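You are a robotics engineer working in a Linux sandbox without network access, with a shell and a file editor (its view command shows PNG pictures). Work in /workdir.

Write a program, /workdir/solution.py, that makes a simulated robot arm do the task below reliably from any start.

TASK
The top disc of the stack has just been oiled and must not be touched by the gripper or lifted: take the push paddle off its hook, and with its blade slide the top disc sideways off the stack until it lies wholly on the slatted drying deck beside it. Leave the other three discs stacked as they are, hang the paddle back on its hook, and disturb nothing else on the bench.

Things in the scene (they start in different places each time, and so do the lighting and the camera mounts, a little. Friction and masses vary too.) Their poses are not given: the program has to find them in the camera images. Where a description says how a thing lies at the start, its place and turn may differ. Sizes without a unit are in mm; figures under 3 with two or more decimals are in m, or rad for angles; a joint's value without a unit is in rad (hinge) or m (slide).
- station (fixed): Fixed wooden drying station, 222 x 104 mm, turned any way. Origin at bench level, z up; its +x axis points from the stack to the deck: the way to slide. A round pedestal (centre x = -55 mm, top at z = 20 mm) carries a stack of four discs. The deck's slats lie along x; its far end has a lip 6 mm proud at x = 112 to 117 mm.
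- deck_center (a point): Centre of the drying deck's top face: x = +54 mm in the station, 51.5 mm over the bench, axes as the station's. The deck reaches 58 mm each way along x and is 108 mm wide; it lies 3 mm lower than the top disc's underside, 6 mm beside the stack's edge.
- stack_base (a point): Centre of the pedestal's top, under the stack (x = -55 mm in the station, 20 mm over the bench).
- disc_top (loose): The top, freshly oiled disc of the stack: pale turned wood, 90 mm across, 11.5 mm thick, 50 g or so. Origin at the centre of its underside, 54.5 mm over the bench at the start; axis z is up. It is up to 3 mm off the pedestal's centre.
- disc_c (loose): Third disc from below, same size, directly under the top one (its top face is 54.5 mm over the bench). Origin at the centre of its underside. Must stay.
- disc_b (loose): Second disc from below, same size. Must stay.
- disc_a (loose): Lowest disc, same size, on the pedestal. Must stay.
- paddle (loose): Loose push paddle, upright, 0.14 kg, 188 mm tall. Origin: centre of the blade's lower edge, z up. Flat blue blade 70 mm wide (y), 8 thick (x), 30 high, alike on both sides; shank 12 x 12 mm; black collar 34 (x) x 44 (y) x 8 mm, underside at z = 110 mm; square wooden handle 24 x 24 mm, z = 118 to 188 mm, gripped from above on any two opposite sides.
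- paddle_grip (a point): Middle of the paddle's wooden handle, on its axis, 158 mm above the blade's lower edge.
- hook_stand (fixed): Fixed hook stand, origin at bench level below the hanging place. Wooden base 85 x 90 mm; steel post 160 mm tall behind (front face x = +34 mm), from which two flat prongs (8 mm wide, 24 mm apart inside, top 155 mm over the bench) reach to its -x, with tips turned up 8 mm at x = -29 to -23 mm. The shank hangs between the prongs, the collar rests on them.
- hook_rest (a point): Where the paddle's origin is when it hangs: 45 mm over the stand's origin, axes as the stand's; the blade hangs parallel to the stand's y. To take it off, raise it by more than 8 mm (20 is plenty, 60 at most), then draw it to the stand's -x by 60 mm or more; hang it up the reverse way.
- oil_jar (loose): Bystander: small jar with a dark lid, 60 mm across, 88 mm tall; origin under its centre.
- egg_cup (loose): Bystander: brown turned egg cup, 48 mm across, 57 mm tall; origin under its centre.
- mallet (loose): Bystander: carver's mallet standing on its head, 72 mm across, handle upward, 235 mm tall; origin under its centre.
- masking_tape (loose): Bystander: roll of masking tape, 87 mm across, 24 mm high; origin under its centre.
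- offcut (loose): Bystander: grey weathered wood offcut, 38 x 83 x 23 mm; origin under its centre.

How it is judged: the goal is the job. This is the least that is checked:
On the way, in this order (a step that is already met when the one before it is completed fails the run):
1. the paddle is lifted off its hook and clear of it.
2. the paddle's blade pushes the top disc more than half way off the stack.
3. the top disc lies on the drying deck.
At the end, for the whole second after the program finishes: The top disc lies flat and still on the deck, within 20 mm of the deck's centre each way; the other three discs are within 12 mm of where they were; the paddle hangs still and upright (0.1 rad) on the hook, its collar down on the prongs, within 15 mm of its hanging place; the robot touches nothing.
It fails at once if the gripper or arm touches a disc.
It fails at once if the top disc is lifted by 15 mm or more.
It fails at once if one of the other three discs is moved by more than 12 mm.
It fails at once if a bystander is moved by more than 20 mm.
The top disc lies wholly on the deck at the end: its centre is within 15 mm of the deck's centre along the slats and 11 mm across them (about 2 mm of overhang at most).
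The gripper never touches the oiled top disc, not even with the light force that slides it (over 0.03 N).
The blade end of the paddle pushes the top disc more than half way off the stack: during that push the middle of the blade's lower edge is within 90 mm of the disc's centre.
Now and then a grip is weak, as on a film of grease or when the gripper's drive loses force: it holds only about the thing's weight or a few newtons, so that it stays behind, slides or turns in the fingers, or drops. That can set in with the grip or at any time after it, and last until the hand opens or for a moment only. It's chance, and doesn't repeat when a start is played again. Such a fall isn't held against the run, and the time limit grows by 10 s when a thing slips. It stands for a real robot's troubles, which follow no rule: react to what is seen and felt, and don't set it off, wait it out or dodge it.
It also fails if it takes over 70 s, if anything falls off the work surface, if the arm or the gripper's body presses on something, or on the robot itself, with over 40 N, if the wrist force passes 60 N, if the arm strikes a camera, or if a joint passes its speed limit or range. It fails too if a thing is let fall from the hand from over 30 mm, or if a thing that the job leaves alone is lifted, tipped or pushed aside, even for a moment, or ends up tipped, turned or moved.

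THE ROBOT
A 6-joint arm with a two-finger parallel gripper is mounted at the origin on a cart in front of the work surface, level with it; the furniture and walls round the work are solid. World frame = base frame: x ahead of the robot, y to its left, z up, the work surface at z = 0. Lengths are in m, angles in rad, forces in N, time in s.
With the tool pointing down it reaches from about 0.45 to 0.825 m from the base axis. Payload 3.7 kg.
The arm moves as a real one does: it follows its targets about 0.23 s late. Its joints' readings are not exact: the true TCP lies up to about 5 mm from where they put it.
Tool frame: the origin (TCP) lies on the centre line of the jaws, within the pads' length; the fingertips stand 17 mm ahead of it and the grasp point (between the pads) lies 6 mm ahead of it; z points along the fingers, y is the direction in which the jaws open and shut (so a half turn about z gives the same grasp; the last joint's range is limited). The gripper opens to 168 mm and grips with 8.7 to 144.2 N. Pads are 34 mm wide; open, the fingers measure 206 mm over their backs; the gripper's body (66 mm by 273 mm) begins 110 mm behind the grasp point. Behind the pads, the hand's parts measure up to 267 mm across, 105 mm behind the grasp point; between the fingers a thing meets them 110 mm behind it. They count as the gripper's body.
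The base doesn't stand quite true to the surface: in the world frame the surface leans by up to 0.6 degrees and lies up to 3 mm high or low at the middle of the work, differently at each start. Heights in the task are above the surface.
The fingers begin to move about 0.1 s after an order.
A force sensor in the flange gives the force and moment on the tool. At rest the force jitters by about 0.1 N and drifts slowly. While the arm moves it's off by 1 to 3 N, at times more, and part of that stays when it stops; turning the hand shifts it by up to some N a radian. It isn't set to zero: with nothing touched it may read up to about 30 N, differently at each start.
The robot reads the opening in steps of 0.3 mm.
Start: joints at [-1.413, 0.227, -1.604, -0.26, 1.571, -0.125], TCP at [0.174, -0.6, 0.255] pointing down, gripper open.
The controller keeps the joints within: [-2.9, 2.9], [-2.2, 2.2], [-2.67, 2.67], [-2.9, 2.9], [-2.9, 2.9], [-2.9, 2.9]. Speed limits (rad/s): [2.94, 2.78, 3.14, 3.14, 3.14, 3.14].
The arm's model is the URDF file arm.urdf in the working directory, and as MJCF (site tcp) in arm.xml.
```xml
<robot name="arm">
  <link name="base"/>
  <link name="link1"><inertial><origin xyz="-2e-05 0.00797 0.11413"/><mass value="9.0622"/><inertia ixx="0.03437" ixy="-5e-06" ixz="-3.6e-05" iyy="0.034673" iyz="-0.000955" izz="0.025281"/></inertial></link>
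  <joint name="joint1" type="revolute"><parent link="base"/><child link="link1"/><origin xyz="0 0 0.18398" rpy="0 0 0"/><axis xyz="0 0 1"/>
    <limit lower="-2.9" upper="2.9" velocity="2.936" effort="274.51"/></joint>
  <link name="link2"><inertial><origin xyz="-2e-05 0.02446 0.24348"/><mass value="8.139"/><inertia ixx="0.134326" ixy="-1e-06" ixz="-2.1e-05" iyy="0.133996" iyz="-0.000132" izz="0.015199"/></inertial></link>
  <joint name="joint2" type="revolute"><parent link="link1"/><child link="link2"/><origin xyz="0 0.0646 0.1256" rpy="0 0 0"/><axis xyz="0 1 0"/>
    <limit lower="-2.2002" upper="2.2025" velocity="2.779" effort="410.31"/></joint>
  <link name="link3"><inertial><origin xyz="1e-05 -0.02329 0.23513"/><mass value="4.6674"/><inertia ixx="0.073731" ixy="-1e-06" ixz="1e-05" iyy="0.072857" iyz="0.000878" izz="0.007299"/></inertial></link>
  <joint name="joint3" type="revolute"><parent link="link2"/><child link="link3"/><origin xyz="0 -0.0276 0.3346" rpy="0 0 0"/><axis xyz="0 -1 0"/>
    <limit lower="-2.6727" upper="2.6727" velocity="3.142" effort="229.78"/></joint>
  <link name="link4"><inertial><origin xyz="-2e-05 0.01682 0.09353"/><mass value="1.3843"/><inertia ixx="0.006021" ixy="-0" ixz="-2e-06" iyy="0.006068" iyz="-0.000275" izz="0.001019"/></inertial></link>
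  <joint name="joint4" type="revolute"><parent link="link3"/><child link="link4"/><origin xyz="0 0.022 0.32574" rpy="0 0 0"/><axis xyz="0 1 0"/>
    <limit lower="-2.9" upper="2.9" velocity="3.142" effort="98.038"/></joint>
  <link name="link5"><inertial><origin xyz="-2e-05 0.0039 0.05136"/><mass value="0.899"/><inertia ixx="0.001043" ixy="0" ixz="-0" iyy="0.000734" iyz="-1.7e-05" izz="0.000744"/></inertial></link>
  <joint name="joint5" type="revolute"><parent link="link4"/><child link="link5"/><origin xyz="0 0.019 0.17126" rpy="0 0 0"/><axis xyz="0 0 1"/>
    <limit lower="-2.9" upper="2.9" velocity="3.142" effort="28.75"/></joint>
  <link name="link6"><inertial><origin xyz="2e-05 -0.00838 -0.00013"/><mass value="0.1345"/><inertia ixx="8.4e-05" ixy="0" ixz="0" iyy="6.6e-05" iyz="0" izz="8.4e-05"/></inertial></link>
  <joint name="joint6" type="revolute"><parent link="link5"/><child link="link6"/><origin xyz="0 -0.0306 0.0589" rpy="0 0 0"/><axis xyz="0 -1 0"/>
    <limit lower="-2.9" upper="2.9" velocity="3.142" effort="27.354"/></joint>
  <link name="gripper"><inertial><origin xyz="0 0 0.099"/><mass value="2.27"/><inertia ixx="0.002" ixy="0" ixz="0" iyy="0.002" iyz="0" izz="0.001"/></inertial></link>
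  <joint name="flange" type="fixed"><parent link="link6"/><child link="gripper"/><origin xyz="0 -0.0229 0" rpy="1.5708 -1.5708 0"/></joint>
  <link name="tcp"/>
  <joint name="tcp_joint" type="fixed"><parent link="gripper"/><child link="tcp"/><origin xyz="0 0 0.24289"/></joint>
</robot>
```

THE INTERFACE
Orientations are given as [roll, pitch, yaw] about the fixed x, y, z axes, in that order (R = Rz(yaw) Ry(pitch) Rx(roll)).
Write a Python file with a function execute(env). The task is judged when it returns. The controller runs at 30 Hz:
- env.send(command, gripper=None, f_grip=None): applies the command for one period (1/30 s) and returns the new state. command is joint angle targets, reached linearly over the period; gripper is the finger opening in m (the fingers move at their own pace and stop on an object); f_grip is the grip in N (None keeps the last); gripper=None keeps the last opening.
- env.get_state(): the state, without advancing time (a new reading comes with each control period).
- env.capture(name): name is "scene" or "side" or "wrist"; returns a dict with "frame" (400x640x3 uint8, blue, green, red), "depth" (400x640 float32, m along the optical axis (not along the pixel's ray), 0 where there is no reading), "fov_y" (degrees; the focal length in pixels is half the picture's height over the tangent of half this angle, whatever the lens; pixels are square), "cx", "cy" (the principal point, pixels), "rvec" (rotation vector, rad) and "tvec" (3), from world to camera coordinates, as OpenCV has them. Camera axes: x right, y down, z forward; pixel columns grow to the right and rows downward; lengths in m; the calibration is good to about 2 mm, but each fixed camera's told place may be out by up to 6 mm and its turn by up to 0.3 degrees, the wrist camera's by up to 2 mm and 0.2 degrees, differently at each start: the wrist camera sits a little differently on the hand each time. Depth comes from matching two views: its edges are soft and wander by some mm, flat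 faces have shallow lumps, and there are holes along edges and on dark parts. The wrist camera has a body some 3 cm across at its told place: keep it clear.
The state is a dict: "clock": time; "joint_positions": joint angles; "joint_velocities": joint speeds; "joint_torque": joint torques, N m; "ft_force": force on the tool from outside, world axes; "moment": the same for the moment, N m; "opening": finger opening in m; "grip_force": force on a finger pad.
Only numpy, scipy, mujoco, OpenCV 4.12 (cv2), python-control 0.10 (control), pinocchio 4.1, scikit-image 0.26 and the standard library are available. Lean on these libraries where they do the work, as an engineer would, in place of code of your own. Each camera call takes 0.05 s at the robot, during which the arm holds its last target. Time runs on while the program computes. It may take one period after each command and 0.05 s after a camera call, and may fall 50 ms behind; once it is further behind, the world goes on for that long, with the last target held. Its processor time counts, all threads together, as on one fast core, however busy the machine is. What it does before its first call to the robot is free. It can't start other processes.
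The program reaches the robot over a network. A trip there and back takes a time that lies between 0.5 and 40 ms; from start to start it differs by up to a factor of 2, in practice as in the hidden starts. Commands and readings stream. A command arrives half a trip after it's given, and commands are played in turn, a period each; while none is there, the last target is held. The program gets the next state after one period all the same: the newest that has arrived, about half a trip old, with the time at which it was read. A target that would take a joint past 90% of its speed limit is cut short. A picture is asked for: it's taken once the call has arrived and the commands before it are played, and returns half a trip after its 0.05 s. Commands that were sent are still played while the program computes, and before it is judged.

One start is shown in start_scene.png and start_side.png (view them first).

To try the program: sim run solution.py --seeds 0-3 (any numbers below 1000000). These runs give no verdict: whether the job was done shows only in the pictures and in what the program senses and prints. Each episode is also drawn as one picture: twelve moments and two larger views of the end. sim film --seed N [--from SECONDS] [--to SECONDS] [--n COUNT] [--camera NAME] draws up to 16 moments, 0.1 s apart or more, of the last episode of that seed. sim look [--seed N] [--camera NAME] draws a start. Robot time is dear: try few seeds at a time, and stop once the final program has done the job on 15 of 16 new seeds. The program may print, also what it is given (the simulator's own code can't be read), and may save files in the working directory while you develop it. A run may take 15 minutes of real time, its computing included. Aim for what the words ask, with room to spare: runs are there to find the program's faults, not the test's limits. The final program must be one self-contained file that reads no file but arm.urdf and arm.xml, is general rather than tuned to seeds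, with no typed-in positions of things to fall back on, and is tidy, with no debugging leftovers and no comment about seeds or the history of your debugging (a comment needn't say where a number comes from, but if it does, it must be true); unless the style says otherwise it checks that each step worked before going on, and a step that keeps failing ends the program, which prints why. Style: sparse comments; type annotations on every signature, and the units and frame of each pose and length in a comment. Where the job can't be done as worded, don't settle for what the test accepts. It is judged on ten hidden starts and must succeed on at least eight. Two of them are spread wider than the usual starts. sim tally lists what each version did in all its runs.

View /workdir/start_scene.png

View /workdir/start_side.png

```bash
cd /workdir; ls -la; cat arm.xml; sim --help; sim run --help; sim look --help; nproc
```

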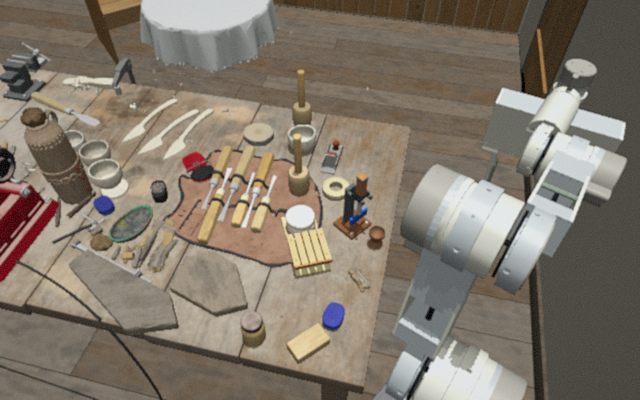

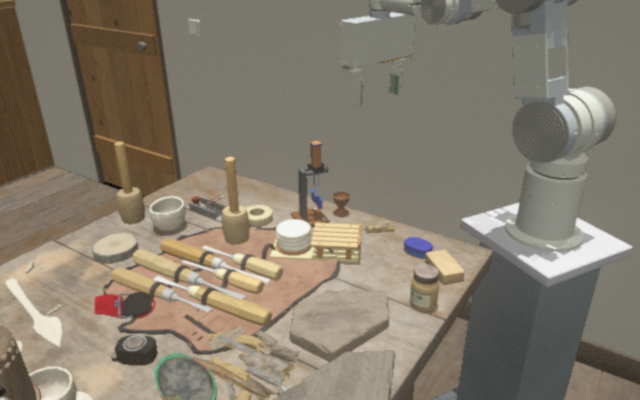

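```text
total 836
drwxr-xr-x  3 agent agent   4096 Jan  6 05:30 .
drwxr-xr-x 23 root  root    4096 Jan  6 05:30 ..
-rw-r--r--  1 agent agent   3055 Jan  1  1970 arm.urdf
-rw-r--r--  1 agent agent   2089 Jan  1  1970 arm.xml
drwxr-xr-x  2 agent agent   4096 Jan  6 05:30 pics
-rw-r--r--  1 agent agent 453119 Jan  1  1970 start_scene.png
-rw-r--r--  1 agent agent 377008 Jan  1  1970 start_side.png
<mujoco model="arm">
  <compiler angle="radian" eulerseq="XYZ"/>
  <worldbody>
    <body name="link1" pos="0 0 0.18398" euler="0 0 0">
      <joint name="joint1" axis="0 0 1" range="-2.9 2.9" armature="11.4"/>
      <inertial pos="-2e-05 0.00797 0.11413" mass="9.0622" fullinertia="0.03437 0.034673 0.025281 -5e-06 -3.6e-05 -0.000955"/>
      <body name="link2" pos="0 0.0646 0.1256" euler="0 0 0">
        <joint name="joint2" axis="0 1 0" range="-2.2002 2.2025" armature="19.7"/>
        <inertial pos="-2e-05 0.02446 0.24348" mass="8.139" fullinertia="0.134326 0.133996 0.015199 -1e-06 -2.1e-05 -0.000132"/>
        <body name="link3" pos="0 -0.0276 0.3346" euler="0 0 0">
          <joint name="joint3" axis="0 -1 0" range="-2.6727 2.6727" armature="4.2"/>
          <inertial pos="1e-05 -0.02329 0.23513" mass="4.6674" fullinertia="0.073731 0.072857 0.007299 -1e-06 1e-05 0.000878"/>
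          <body name="link4" pos="0 0.022 0.32574" euler="0 0 0">
            <joint name="joint4" axis="0 1 0" range="-2.9 2.9" armature="0.714"/>
            <inertial pos="-2e-05 0.01682 0.09353" mass="1.3843" fullinertia="0.006021 0.006068 0.001019 -0 -2e-06 -0.000275"/>
            <body name="link5" pos="0 0.019 0.17126" euler="0 0 0">
              <joint name="joint5" axis="0 0 1" range="-2.9 2.9" armature="0.157"/>
              <inertial pos="-2e-05 0.0039 0.05136" mass="0.899" fullinertia="0.001043 0.000734 0.000744 0 -0 -1.7e-05"/>
              <body name="link6" pos="0 -0.0306 0.0589" euler="0 0 0">
                <joint name="joint6" axis="0 -1 0" range="-2.9 2.9" armature="0.141"/>
                <inertial pos="2e-05 -0.00838 -0.00013" mass="0.1345" fullinertia="8.4e-05 6.6e-05 8.4e-05 0 0 0"/>
                <body name="gripper" pos="0 -0.0229 0" euler="1.5708 -1.5708 0">
                  <inertial pos="0 0 0.099" mass="2.27" diaginertia="0.002 0.002 0.001"/>
                  <site name="tcp" pos="0 0 0.24289"/>
                </body>
              </body>
            </body>
          </body>
        </body>
      </body>
    </body>
  </worldbody>
</mujoco>usage: sim [-h] {run,look,film,tally} ...

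positional arguments:
  {run,look,film,tally}

options:
  -h, --help            show this help message and exit
usage: sim run [-h] [--seeds SEEDS] [--film] program

positional arguments:
  program

options:
  -h, --help     show this help message and exit
  --seeds SEEDS
  --film
usage: sim look [-h] [--seed SEED] [--camera CAMERA]

options:
  -h, --help       show this help message and exit
  --seed SEED
  --camera CAMERA
4
```

```bash
cd /workdir; for s in 1 2 3 4 5 6; do sim look --seed $s; done; sim look --seed 1 --camera wrist; ls pics; sim tally
```

```text
picture: /workdir/pics/look_1.png
picture: /workdir/pics/look_2.png
picture: /workdir/pics/look_3.png
picture: /workdir/pics/look_4.png
picture: /workdir/pics/look_5.png
picture: /workdir/pics/look_6.png
picture: /workdir/pics/look_7.png
look_1.png
look_2.png
look_3.png
look_4.png
look_5.png
look_6.png
look_7.png
no runs yet
```

```bash
cd /workdir; python -c "
import cv2,numpy as np
im=[cv2.imread(f'pics/look_{i}.png') for i in range(1,8)]
print([i.shape for i in im])
cv2.imwrite('m.png',np.vstack([np.hstack(im[i:i+2]) for i in (0,2,4)]))
"
```

View /workdir/m.png

View /workdir/pics/look_7.png

```text
[(400, 640, 3), (400, 640, 3), (400, 640, 3), (400, 640, 3), (400, 640, 3), (400, 640, 3), (400, 640, 3)]
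```

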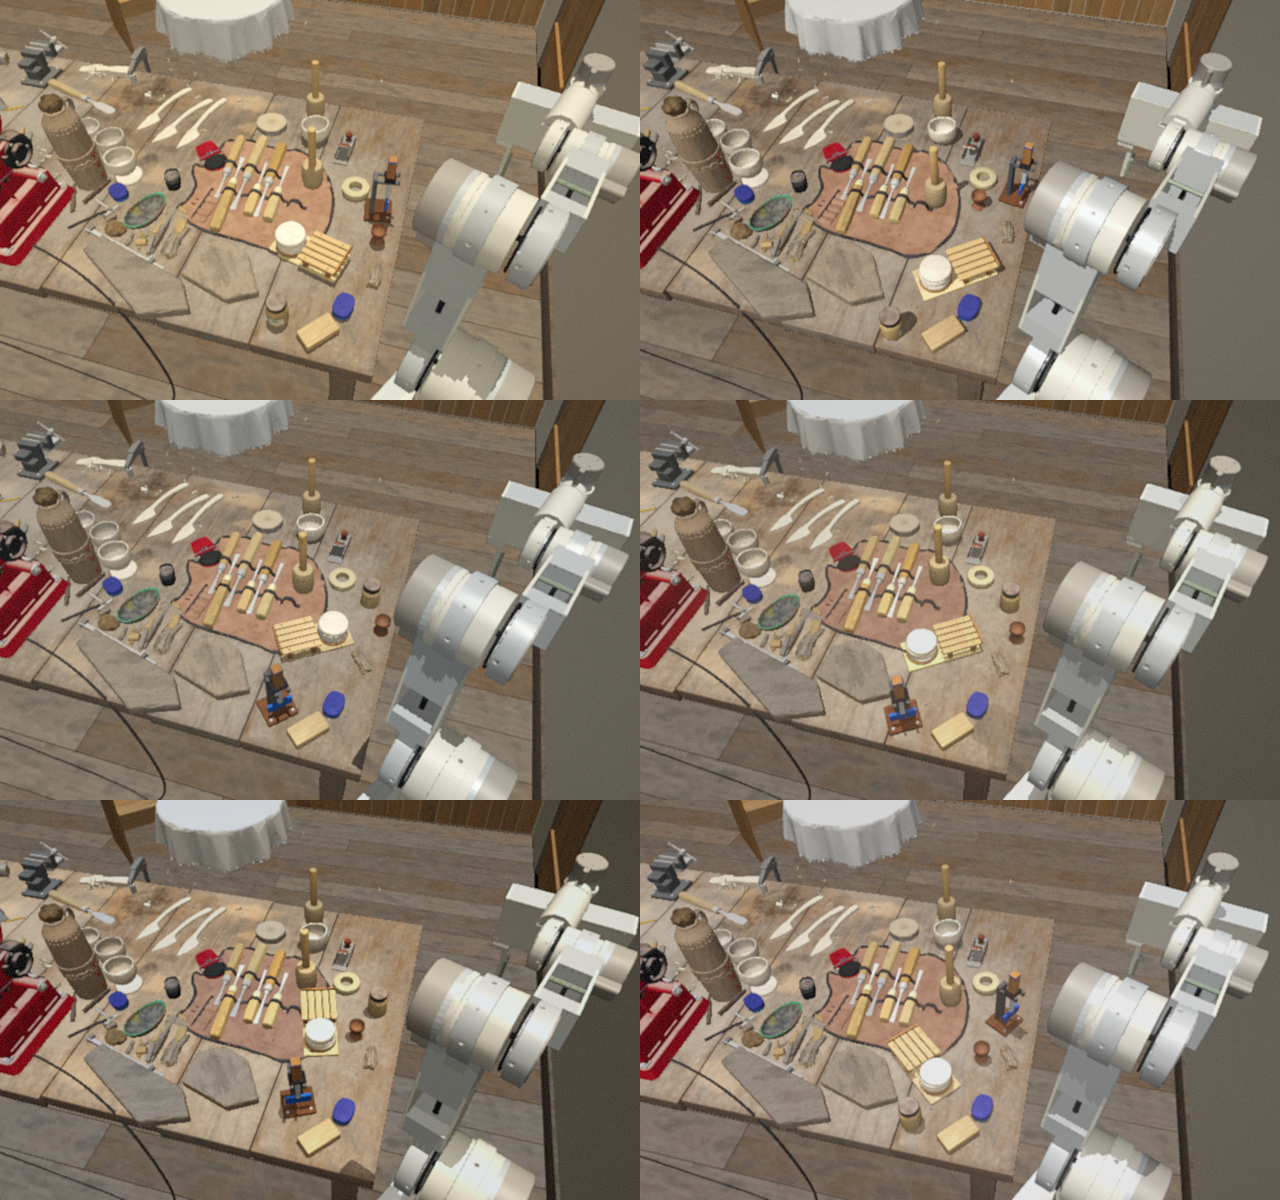

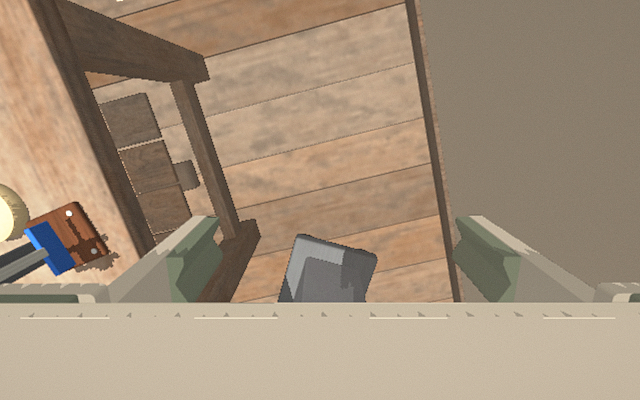

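```bash
cd /workdir; mkdir -p d; cat > cap.py <<'E'
import pickle, numpy as np, glob
def execute(env):
    s=env.get_state(); print(s)
    D={n:env.capture(n) for n in ('scene','side','wrist')}
    D['s']=s
    for n in ('scene','side','wrist'): print(n,{k:v for k,v in D[n].items() if k not in('frame','depth')})
    pickle.dump(D,open(f'd/start{len(glob.glob("d/start*"))}.pkl','wb'))
E
time sim run cap.py --seeds 0-0; ls d pics
```

```text
seed 0: ran (1.47 s)
  peaks (forces smoothed over 0.04 s; joint_speed as a share of its limit): {'wrist_N': 0.04, 'joint_speed': 0.0}
  printed:
    {'clock': 0.0, 'joint_positions': array([-1.41310361,  0.22722674, -1.60422553, -0.25952398,  1.5708007 ,
           -0.12511282]), 'joint_velocities': array([ 3.30109362e-04, -2.72134937e-04, -9.72788942e-05, -6.38195238e-04,
           -5.15220330e-04,  1.57667939e-05]), 'joint_torque': array([-5.59594349e-02, -4.45532819e+01,  3.70760440e+01, -8.83335702e+00,
           -1.36780805e-02,  1.74710475e-02]), 'ft_force': array([  5.05722399,   9.5936991 , -16.06138962]), 'moment': array([ 0.32585887, -0.01923919,  0.09217101]), 'grip_force': 0.0, 'opening': 0.16811199999999998}
    scene {'fov_y': 44.64052674742607, 'cx': 318.66061842377934, 'cy': 203.72725200960812, 'rvec': array([ 0.97714867, -2.54959445,  0.90717279]), 'tvec': array([0.2444024 , 0.50237056, 1.11844465])}
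    side {'fov_y': 40.881638406672515, 'cx': 318.84372287763523, 'cy': 195.3530257437924, 'rvec': array([ 0.55147563,  2.44879806, -1.49609901]), 'tvec': array([0.61033494, 0.11206146, 1.44682741])}
    wrist {'fov_y': 62.98731301664034, 'cx': 320.9071528614301, 'cy': 195.10541562464138, 'rvec': array([-0.43193446,  3.04393322,  0.41831023]), 'tvec': array([0.01311393, 0.56662457, 0.63391789])}
1 run
d:
start0.pkl

pics:
look_1.png
look_2.png
look_3.png
look_4.png
look_5.png
look_6.png
look_7.png

real	0m3.738s
user	0m0.020s
sys	0m0.007s
```

```bash
cd /workdir; cat > u.py <<'E'
import pickle, numpy as np, cv2, mujoco
np.set_printoptions(precision=4,suppress=True,linewidth=160)
m=mujoco.MjModel.from_xml_path('arm.xml'); d=mujoco.MjData(m)
def fk(q):
    d.qpos[:]=q; mujoco.mj_kinematics(m,d); return d.site_xpos[0].copy(), d.site_xmat[0].reshape(3,3).copy()
def pose(c):
    R=cv2.Rodrigues(np.array(c['rvec']))[0]; return R.T,-R.T@c['tvec']
def cloud(c):
    f=200/np.tan(np.radians(c['fov_y'])/2); v,u=np.mgrid[:400,:640]; z=c['depth']
    P=np.stack([(u-c['cx'])/f*z,(v-c['cy'])/f*z,z],-1); R,t=pose(c); return P@R.T+t
def ortho(c,x0=0.2,x1=1.1,y0=-.6,y1=.4,res=.002):
    P=cloud(c)[c['depth']>0]; C=c['frame'][c['depth']>0]; o=np.argsort(P[:,2]); P=P[o];C=C[o]
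    H=int((x1-x0)/res);W=int((y1-y0)/res); r=((x1-P[:,0])/res).astype(int); k=((y1-P[:,1])/res).astype(int)
    ok=(r>=0)&(r<H)&(k>=0)&(k<W)&(P[:,2]<.3)&(P[:,2]>-.03)
    im=np.zeros((H,W,3),np.uint8); h=np.zeros((H,W)); im[r[ok],k[ok]]=C[ok]; h[r[ok],k[ok]]=P[ok,2]+.02
    return im,cv2.applyColorMap(np.clip(h/.15*255,0,255).astype(np.uint8),cv2.COLORMAP_TURBO)
E
python -c "
from u import *
D=pickle.load(open('d/start0.pkl','rb'))
p,R=fk(D['s']['joint_positions']);print(p,R)
for n in ('scene','side','wrist'): print(n,pose(D[n])[1])
Rc,tc=pose(D['wrist']);print(R.T@Rc,R.T@(tc-p))
cv2.imwrite('m.png',np.vstack([np.hstack(ortho(D[n],res=.0015)) for n in ('scene','side')]))
P=(cloud(D['wrist'])-p)@R
print(P[310:400:20,320],P[220:300:10,205],P[220:300:10,465])
"
```

View /workdir/m.png

```text
[ 0.1744 -0.6     0.255 ] [[ 0.279  -0.9603 -0.0002]
 [-0.9603 -0.279   0.0011]
 [-0.0011 -0.0001 -1.    ]]
scene [-0.0581  0.3892  1.1867]
side [1.0704 0.8623 0.7675]
wrist [ 0.2123 -0.6846  0.4575]
[[-0.0008 -0.9632 -0.2688]
 [ 1.     -0.001   0.0005]
 [-0.0007 -0.2688  0.9632]] [ 0.0916 -0.0128 -0.2026]
[[ 0.0322 -0.0131 -0.1176]
 [ 0.0319 -0.013  -0.1264]
 [ 0.0318 -0.013  -0.1337]
 [ 0.0311 -0.013  -0.1395]
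 [ 0.0326 -0.013  -0.1465]] [[ 0.015  -0.0922  0.0086]
 [ 0.0147 -0.0862 -0.0091]
 [ 0.0116 -0.0836 -0.0177]
 [ 0.0002 -0.0881 -0.0076]
 [-0.0046 -0.087  -0.0123]
 [-0.0088 -0.0856 -0.0177]
 [-0.0119 -0.0835 -0.0245]
 [ 0.0916 -0.0128 -0.2026]] [[ 0.015   0.086   0.0081]
 [ 0.009   0.0853  0.0049]
 [-0.0024  0.0906  0.0141]
 [-0.0063  0.0875  0.0058]
 [-0.0109  0.0855 -0.0002]
 [-0.0196  0.0875  0.0019]
 [-0.5506  0.533   0.9011]
 [-0.5997  0.5432  0.9113]]
```

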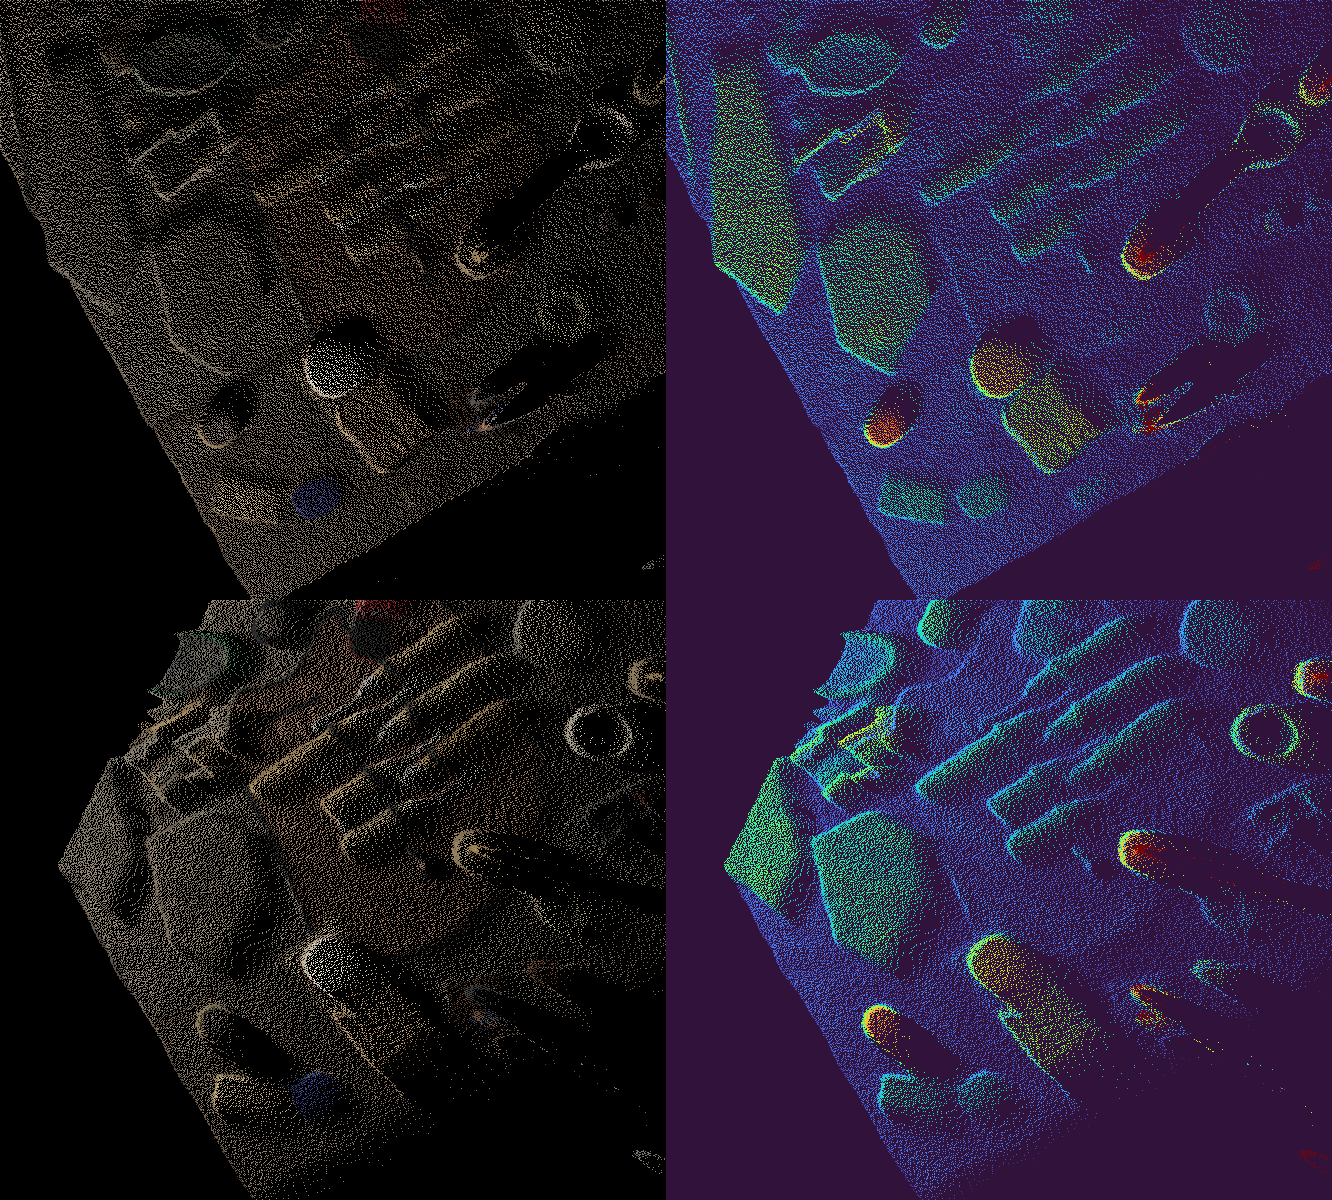

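```bash
cd /workdir; cat > base.py <<'E'
from __future__ import annotations
import cv2, mujoco, numpy as np
from scipy import ndimage
from scipy.spatial.transform import Rotation
DT=1/30
MODEL=mujoco.MjModel.from_xml_path('arm.xml'); DATA=mujoco.MjData(MODEL)
def fk(q):
    DATA.qpos[:]=q; mujoco.mj_kinematics(MODEL,DATA); return DATA.site_xpos[0].copy(), DATA.site_xmat[0].reshape(3,3).copy()
def down(yaw):
    c,s=np.cos(yaw),np.sin(yaw); return np.array([[c,s,0],[s,-c,0],[0,0,-1.]])
def ik(p,R,q):
    q=q.copy(); J=np.zeros((6,6))
    for _ in range(60):
        p0,R0=fk(q); e=np.r_[p-p0,cv2.Rodrigues(R@R0.T)[0].ravel()]
        if np.abs(e).max()<2e-5: return q
        mujoco.mj_comPos(MODEL,DATA); mujoco.mj_jacSite(MODEL,DATA,J[:3],J[3:],0)
        dq=J.T@np.linalg.solve(J@J.T+1e-5*np.eye(6),e); q+=dq*min(1,.3/np.abs(dq).max())
    raise RuntimeError('ik')
def cloud(c):
    f=200/np.tan(np.radians(c['fov_y'])/2); v,u=np.mgrid[:400,:640]; z=c['depth']
    R=cv2.Rodrigues(np.array(c['rvec']))[0]
    return (np.stack([(u-c['cx'])/f*z,(v-c['cy'])/f*z,z],-1)-c['tvec'])@R
def plane(P):
    P=P[(np.abs(P[:,2])<.025)&(np.hypot(P[:,0],P[:,1])<.95)][::5]
    A=np.c_[P[:,:2],np.ones(len(P))]; w=np.array([0,0,np.percentile(P[:,2],35)])
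    for t in (.01,.007,.005,.004,.003):
        k=np.abs(A@w-P[:,2])<t; w=np.linalg.lstsq(A[k],P[k,2],rcond=None)[0]
    return w
def coarse(cs):
    Ps=[];Bs=[]
    for c in cs:
        ok=c['depth']>0; P=cloud(c)[ok]; w=plane(P); P[:,2]-=P[:,:2]@w[:2]+w[2]
        b,g,r=c['frame'][ok].astype(int).T
        Ps.append(P);Bs.append((b>r+30)&(b>g+15))
    P=np.vstack(Ps);B=np.concatenate(Bs)
    r=np.hypot(P[:,0],P[:,1]);k=(r>.3)&(r<.95)&(P[:,0]>0)&(P[:,2]>-.02);P=P[k];B=B[k]
    res=.005; ij=((P[:,:2]+[0,1])/res).astype(int)
    def occ(lo,hi):
        g=np.zeros((200,400),np.float32);k=(P[:,2]>lo)&(P[:,2]<hi);g[ij[k,0],ij[k,1]]=1;return g
    a,b,lo=occ(.060,.073),occ(.044,.058),occ(-.02,.03)
    X,Y=np.mgrid[-38:39,-38:39]*res;best=(-1e9,)
    for yaw in np.arange(0,2*np.pi,np.pi/18):
        x=X*np.cos(yaw)+Y*np.sin(yaw);y=-X*np.sin(yaw)+Y*np.cos(yaw)
        rr=np.hypot(x,y);disc=rr<.045;deck=(abs(x-.109)<.058)&(abs(y)<.054)
        ring=((rr<.065)|((abs(x-.109)<.08)&(abs(y)<.075)))&~disc&~deck
        f=lambda g,k:cv2.filter2D(g,-1,k.astype(np.float32),borderType=cv2.BORDER_CONSTANT)
        s=f(a,disc/disc.sum()-ring/ring.sum())+f(b,deck/deck.sum()-ring/ring.sum())
        i=np.unravel_index(s.argmax(),s.shape)
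        if s[i]>best[0]:best=(s[i],(np.array(i)+.5)*res-[0,1],yaw)
    lab,n=ndimage.label(ndimage.binary_dilation(occ(.19,.245),iterations=2));c=[]
    L=lab[ij[:,0],ij[:,1]]
    for i in range(1,n+1):
        k=(L==i)&(P[:,2]>.19)&(P[:,2]<.245)
        if k.sum()<15: continue
        xy=np.median(P[k,:2],0);d=np.hypot(*(P[:,:2]-xy).T)
        c.append((int((B&(d<.05)&(P[:,2]>.035)&(P[:,2]<.09)).sum()),int(k.sum()),xy.round(3).tolist()))
    return best,sorted(c,reverse=True)
E
cat base.py > cap.py; cat >> cap.py <<'E'
import pickle,glob
def execute(env):
    s=env.get_state(); D={n:env.capture(n) for n in ('scene','side')}; D['w']=[];log=[]
    st,c=coarse([D['scene'],D['side']]); print(st,c[:4]); D['st']=st;D['hk']=c[0][2]
    q=s['joint_positions'].copy()
    def go(p,yaw):
        nonlocal q
        az=np.arctan2(p[1],p[0]); y0=np.arctan2(*fk(q)[1][1::-1,0])
        q0=q.copy();q0[0]=az; q1=ik(np.array(p),down(az),np.r_[az,.2,-1.6,-.2,1.571,0]); 
        q1=ik(np.array(p),down(az+yaw/2),q1);q1=ik(np.array(p),down(az+yaw),q1)
        n=int(max(1,np.abs(q1-q).max()/.9)*30)
        for i in range(n+15):
            t=min(1,(i+1)/n);cmd=q+(q1-q)*(t**3*(10-15*t+6*t*t)); s=env.send(cmd);log.append((cmd,s))
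        q=q1; c=env.capture('wrist'); c['s']=env.get_state(); D['w'].append(c); print(q.round(2))
    go([.17,-.6,.36],0)
    h=D['hk'];go([*h,.33],0);go([*h,.28],0);go([*h,.28],1.5);go([*h,.28],-1.5)
    m=st[1]+.055*np.array([np.cos(st[2]),np.sin(st[2])]);go([*m,.28],-1.5);go([*m,.28],0)
    D['log']=log
    pickle.dump(D,open(f'd/v_{h[0]:.3f}_{h[1]:.3f}.pkl','wb'))
E
python -c "
from base import *; import pickle,time
D=pickle.load(open('d/start0.pkl','rb'));t=time.time();print(coarse([D['scene'],D['side']]),time.time()-t)
for r in (.35,.45,.6,.8):
  for z in (.2,.4):
    try: print(r,z,ik(np.array([r,0,z]),down(0),np.r_[0,.2,-1.6,-.2,1.571,0]).round(2))
    except Exception as e: print(r,z,e)
"
```

```text
((np.float32(1.65351), array([ 0.5475, -0.0975]), np.float64(3.839724354387525)), [(134, 147, [0.469, -0.326]), (0, 118, [0.724, -0.318]), (0, 18, [0.074, -0.647]), (0, 15, [0.251, -0.593])]) 0.464968204498291
0.35 0.2 [-0.22 -0.66 -2.47 -0.24  1.57 -0.22]
0.35 0.4 [-0.22 -0.62 -1.83  0.36  1.57 -0.22]
0.45 0.2 [-0.17 -0.25 -2.26 -0.44  1.57 -0.17]
0.45 0.4 [-0.17 -0.32 -1.68  0.21  1.57 -0.17]
0.6 0.2 [-0.13  0.21 -1.8  -0.45  1.57 -0.13]
0.6 0.4 [-0.13  0.13 -1.27  0.17  1.57 -0.13]
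0.8 0.2 [-0.1   0.81 -0.89 -0.13  1.57 -0.1 ]
0.8 0.4 ik
```

```bash
cd /workdir; time sim run cap.py --seeds 0-3; ls d pics
```

```text
seed 0: ran (16.15 s, 0.24 s of it while the program computed)
  peaks (forces smoothed over 0.04 s; joint_speed as a share of its limit): {'wrist_N': 4.66, 'joint_speed': 0.53}
  printed:
    (np.float32(1.65351), array([ 0.5475, -0.0975]), np.float64(3.839724354387525)) [(134, 147, [0.469, -0.326]), (0, 118, [0.724, -0.318]), (0, 18, [0.074, -0.647]), (0, 15, [0.251, -0.593])]
    [-1.42  0.19 -1.32  0.06  1.57 -0.13]
    [-0.74  0.03 -1.59 -0.05  1.57 -0.14]
    [-0.74  0.05 -1.73 -0.21  1.57 -0.14]
    [-0.74  0.05 -1.73 -0.21  1.57 -1.64]
    [-0.74  0.05 -1.73 -0.21  1.57  1.36]
    [-0.41 -0.1  -1.87 -0.2   1.57  1.35]
    [-0.41 -0.1  -1.87 -0.2   1.57 -0.15]
seed 1: ran (16.32 s, 0.38 s of it while the program computed)
  peaks (forces smoothed over 0.04 s; joint_speed as a share of its limit): {'wrist_N': 4.51, 'joint_speed': 0.53}
  printed:
    (np.float32(1.5415623), array([ 0.6075, -0.1075]), np.float64(3.490658503988659)) [(56, 113, [0.504, -0.407]), (0, 137, [0.747, -0.332]), (0, 21, [0.261, -0.583])]
    [-1.42  0.19 -1.32  0.06  1.57 -0.13]
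    [-0.8   0.26 -1.33 -0.02  1.57 -0.12]
    [-0.8   0.28 -1.46 -0.17  1.57 -0.12]
    [-0.8   0.28 -1.46 -0.17  1.57 -1.62]
    [-0.8   0.28 -1.46 -0.17  1.57  1.38]
    [-0.36  0.05 -1.73 -0.21  1.57  1.36]
    [-0.36  0.05 -1.73 -0.21  1.57 -0.14]
seed 2: ran (16.32 s, 0.38 s of it while the program computed)
  peaks (forces smoothed over 0.04 s; joint_speed as a share of its limit): {'wrist_N': 4.41, 'joint_speed': 0.53}
  printed:
    (np.float32(1.5775286), array([ 0.4925, -0.0725]), np.float64(4.363323129985823)) [(89, 132, [0.519, -0.481]), (0, 142, [0.702, -0.276]), (0, 20, [0.264, -0.586])]
    [-1.42  0.19 -1.32  0.06  1.57 -0.13]
    [-0.86  0.46 -1.06  0.05  1.57 -0.11]
    [-0.86  0.46 -1.21 -0.1   1.57 -0.11]
    [-0.86  0.46 -1.21 -0.1   1.57 -1.61]
    [-0.86  0.46 -1.21 -0.1   1.57  1.39]
    [-0.42 -0.2  -1.96 -0.19  1.57  1.34]
    [-0.42 -0.2  -1.96 -0.19  1.57 -0.16]
seed 3: ran (16.83 s, 0.41 s of it while the program computed)
  peaks (forces smoothed over 0.04 s; joint_speed as a share of its limit): {'wrist_N': 4.68, 'joint_speed': 0.55}
  printed:
    (np.float32(1.6431203), array([ 0.5275, -0.2375]), np.float64(1.0471975511965976)) [(255, 331, [0.441, 0.049]), (0, 124, [0.729, -0.306]), (0, 18, [0.258, -0.588])]
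    [-1.42  0.19 -1.32  0.06  1.57 -0.13]
    [-0.07 -0.36 -1.92  0.01  1.57 -0.18]
    [-0.07 -0.35 -2.07 -0.15  1.57 -0.18]
    [-0.07 -0.35 -2.07 -0.15  1.57 -1.68]
    [-0.07 -0.35 -2.07 -0.15  1.57  1.32]
    [-0.46  0.1  -1.68 -0.2   1.57  1.37]
    [-0.46  0.1  -1.68 -0.2   1.57 -0.13]
seed 0 drawn, picture: /workdir/pics/film_5_0.png
seed 1 drawn, picture: /workdir/pics/film_5_1.png
seed 2 drawn, picture: /workdir/pics/film_5_2.png
seed 3 drawn, picture: /workdir/pics/film_5_3.png
4 run
d:
start0.pkl
v_0.441_0.049.pkl
v_0.469_-0.326.pkl
v_0.504_-0.407.pkl
v_0.519_-0.481.pkl

pics:
film_5_0.png
film_5_1.png
film_5_2.png
film_5_3.png
look_1.png
look_2.png
look_3.png
look_4.png
look_5.png
look_6.png
look_7.png

real	0m21.958s
user	0m0.023s
sys	0m0.008s
```

```bash
cd /workdir; python -c "
from u import *
import glob
F=sorted(glob.glob('d/v_*'))
D=pickle.load(open(F[1],'rb'))
def dv(c):
    z=cloud(c)[...,2]; im=cv2.applyColorMap(np.clip(z/.25*255,0,255).astype(np.uint8),cv2.COLORMAP_TURBO); im[c['depth']==0]=0; return im
cv2.imwrite('m.png',np.vstack([np.hstack([D['w'][i]['frame'],dv(D['w'][i])]) for i in (2,3,4,6)]))
for f in F[:2]:
  D=pickle.load(open(f,'rb'))
  for c in D['w']:
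    p,R=fk(c['s']['joint_positions']);Rc,tc=pose(c);print(R.T@(tc-p)*1000,np.degrees(cv2.Rodrigues(R.T@Rc)[0].ravel()),c['s']['ft_force'])
L=D['log'];C=np.array([l[0] for l in L]);Q=np.array([l[1]['joint_positions'] for l in L])
for i in range(20,125,3):print(i,C[i,0].round(4),Q[i,0].round(4),(C[i]-Q[i])*1000,L[i][1]['ft_force'])
"
```

View /workdir/m.png

```text
[  91.6478  -12.7992 -202.4121] [-12.2743 -12.2209  89.4429] [ 4.698  -0.5897 -0.2589]
[  91.7115  -12.414  -202.5331] [-12.2714 -12.2298  89.4827] [ 3.1263 -0.2907  0.176 ]
[  91.6177  -12.7954 -202.69  ] [-12.2645 -12.2083  89.4451] [3.0862 0.1791 0.6089]
[  91.6165  -12.7614 -202.6143] [-12.2644 -12.2149  89.4634] [ 2.4231 -1.733   0.5736]
[  91.6143  -12.8013 -202.6145] [-12.2675 -12.2106  89.4391] [ 4.3497 -0.4071  0.1255]
[  91.2011  -12.6787 -202.996 ] [-12.2361 -12.223   89.4039] [ 4.2422 -0.5551  0.1974]
[  91.6165  -12.7968 -202.6225] [-12.2648 -12.2144  89.4633] [3.4964 0.166  0.1039]
[  91.6437  -12.8062 -202.4446] [-12.2721 -12.2198  89.4428] [  5.4745   9.6253 -16.6102]
[  91.6909  -12.2788 -202.5628] [-12.2688 -12.2256  89.4878] [  0.3839   8.9215 -16.0412]
[  91.6146  -12.7891 -202.6975] [-12.2638 -12.2086  89.4459] [  0.4871   9.0126 -16.0815]
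[  91.6202  -12.7607 -202.619 ] [-12.2645 -12.2144  89.464 ] [ -2.4055   0.9024 -15.8069]
[  91.6113  -12.8026 -202.6112] [-12.2681 -12.2111  89.4387] [  9.2842   7.0958 -15.6252]
[  91.9233  -12.792  -202.5343] [-12.2714 -12.2115  89.4791] [  8.1849   8.3949 -15.7119]
[  91.6169  -12.7445 -202.6287] [-12.2648 -12.2141  89.4653] [ -1.1168   7.0066 -16.2332]
20 -1.419 -1.4159 [ -3.0971 -14.0909 102.271  115.6314  -0.0088  -0.2626] [  4.7672  10.3728 -16.7573]
23 -1.4197 -1.4171 [ -2.641  -11.5717  85.3257  97.549    0.0037  -0.2938] [  5.447    9.62   -16.0692]
26 -1.42 -1.4181 [-1.945  -7.6891 58.4823 68.2798 -0.0013 -0.3032] [  4.495    9.6026 -15.4745]
29 -1.4201 -1.4189 [-1.2519 -3.7939 31.0316 37.9596 -0.0124 -0.3108] [  4.8118  11.0741 -16.0443]
32 -1.4201 -1.4193 [-0.7561 -1.5152 14.1928 18.1975 -0.004  -0.3062] [  5.1121   9.5407 -16.1971]
35 -1.4201 -1.4197 [-0.4085 -0.8805  6.7937  8.1631 -0.012  -0.3181] [  4.5483   9.7883 -16.3252]
38 -1.4201 -1.4199 [-0.2177 -0.8239  3.5014  3.5491 -0.0119 -0.31  ] [  5.4615   9.7404 -16.4109]
41 -1.4201 -1.42 [-0.1182 -0.6586  1.8071  1.543  -0.0149 -0.3097] [  5.253    9.6582 -16.904 ]
44 -1.4201 -1.42 [-0.0702 -0.3912  0.9399  0.676  -0.0036 -0.1232] [  5.2303   9.2695 -16.8072]
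47 -1.4143 -1.4201 [ 5.7493 -1.491  -1.9473 -0.7668 -0.0095 -0.2194] [  5.2997   9.9078 -16.6156]
50 -1.381 -1.4195 [ 38.5691  -9.0475 -15.2714  -6.222    0.0187  -0.6473] [  3.5788   9.3363 -16.8471]
53 -1.3099 -1.4093 [ 99.4209 -23.2888 -40.067  -16.644    0.2634  -1.6674] [ -0.1627   7.3686 -15.5254]
56 -1.2056 -1.3753 [169.6798 -39.964  -66.92   -27.4484   0.7009  -2.8383] [ -0.4059   9.3301 -13.6057]
59 -1.0823 -1.3111 [228.8409 -54.0788 -90.1216 -36.8785   0.7325  -3.8347] [  1.2349   7.2303 -15.8688]
62 -0.9589 -1.2182 [ 259.3322  -61.3178 -102.5761  -41.9637    0.6954   -4.3457] [  0.2269   5.7891 -16.8647]
65 -0.8546 -1.1066 [ 252.0314  -59.5469 -100.5322  -41.327     0.6503   -4.2434] [  3.4539   7.1711 -16.7126]
68 -0.7836 -0.9921 [208.5033 -49.1253 -84.393  -35.064    0.05    -3.5372] [  6.0756  13.196  -19.0806]
71 -0.7502 -0.8912 [141.0412 -33.0059 -58.6878 -24.9646  -0.6552  -2.4248] [  5.265   12.6487 -16.5983]
74 -0.7444 -0.8172 [ 72.7506 -16.6943 -32.2987 -14.4787  -0.9351  -1.3072] [  5.8115  12.7175 -16.9346]
77 -0.7444 -0.7742 [ 29.7683  -6.4787 -15.3816  -7.5884  -0.9166  -0.5908] [  1.5423   9.3776 -14.8055]
80 -0.7444 -0.756 [11.6151 -2.323  -7.2909 -3.7549 -0.8864 -0.2644] [  2.0068  10.4017 -16.6637]
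83 -0.7444 -0.7513 [ 6.8786 -1.5375 -3.6176 -1.803  -0.593  -0.1242] [  0.7278   8.5956 -15.8551]
86 -0.7444 -0.75 [ 5.5397 -1.3992 -1.8085 -0.9094 -0.1172 -0.0617] [  0.6986   8.163  -16.2165]
89 -0.7444 -0.7486 [ 4.1405 -1.0139 -0.9587 -0.4465 -0.0649 -0.0288] [  0.173    8.6702 -15.9824]
92 -0.7444 -0.7463 [ 1.9231 -0.1792 -1.5376 -1.4554 -0.0664  0.0003] [  0.248    8.8673 -16.2159]
95 -0.7444 -0.7454 [ 1.0338  0.9456 -7.6933 -8.4993 -0.0638 -0.0013] [  0.1653   9.0068 -16.2482]
98 -0.7444 -0.745 [  0.5429   3.0003 -19.286  -21.5642  -0.0629  -0.0084] [  0.4108   8.6791 -15.7433]
101 -0.7444 -0.7447 [  0.2735   5.9664 -32.8457 -36.9283  -0.0683   0.001 ] [  0.8733   9.0602 -15.2362]
104 -0.7444 -0.7445 [  0.132    8.0369 -44.2181 -49.9763  -0.0575  -0.0007] [  0.3919   8.8994 -15.2676]
107 -0.7444 -0.7445 [  0.0646   8.2635 -49.9835 -57.1043   0.0793  -0.002 ] [  1.123    8.6251 -14.812 ]
110 -0.7444 -0.7445 [  0.0401   7.3341 -48.6565 -56.1528   0.0834   0.0042] [  0.6953   8.2059 -15.7347]
113 -0.7444 -0.7445 [  0.0344   5.7573 -40.5623 -47.2666   0.0775   0.0075] [  1.1165   8.7783 -15.5264]
116 -0.7444 -0.7444 [  0.0215   3.8001 -27.9583 -32.9828   0.0885  -0.0022] [ -0.0557   9.7206 -16.4401]
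119 -0.7444 -0.7444 [  0.012    1.9572 -15.1539 -18.2496   0.0866   0.0041] [  1.0959   9.7355 -16.8734]
122 -0.7444 -0.7444 [-0.0022  0.8915 -7.1524 -8.6939  0.0831 -0.0022] [  0.668    9.1794 -16.5181]
```

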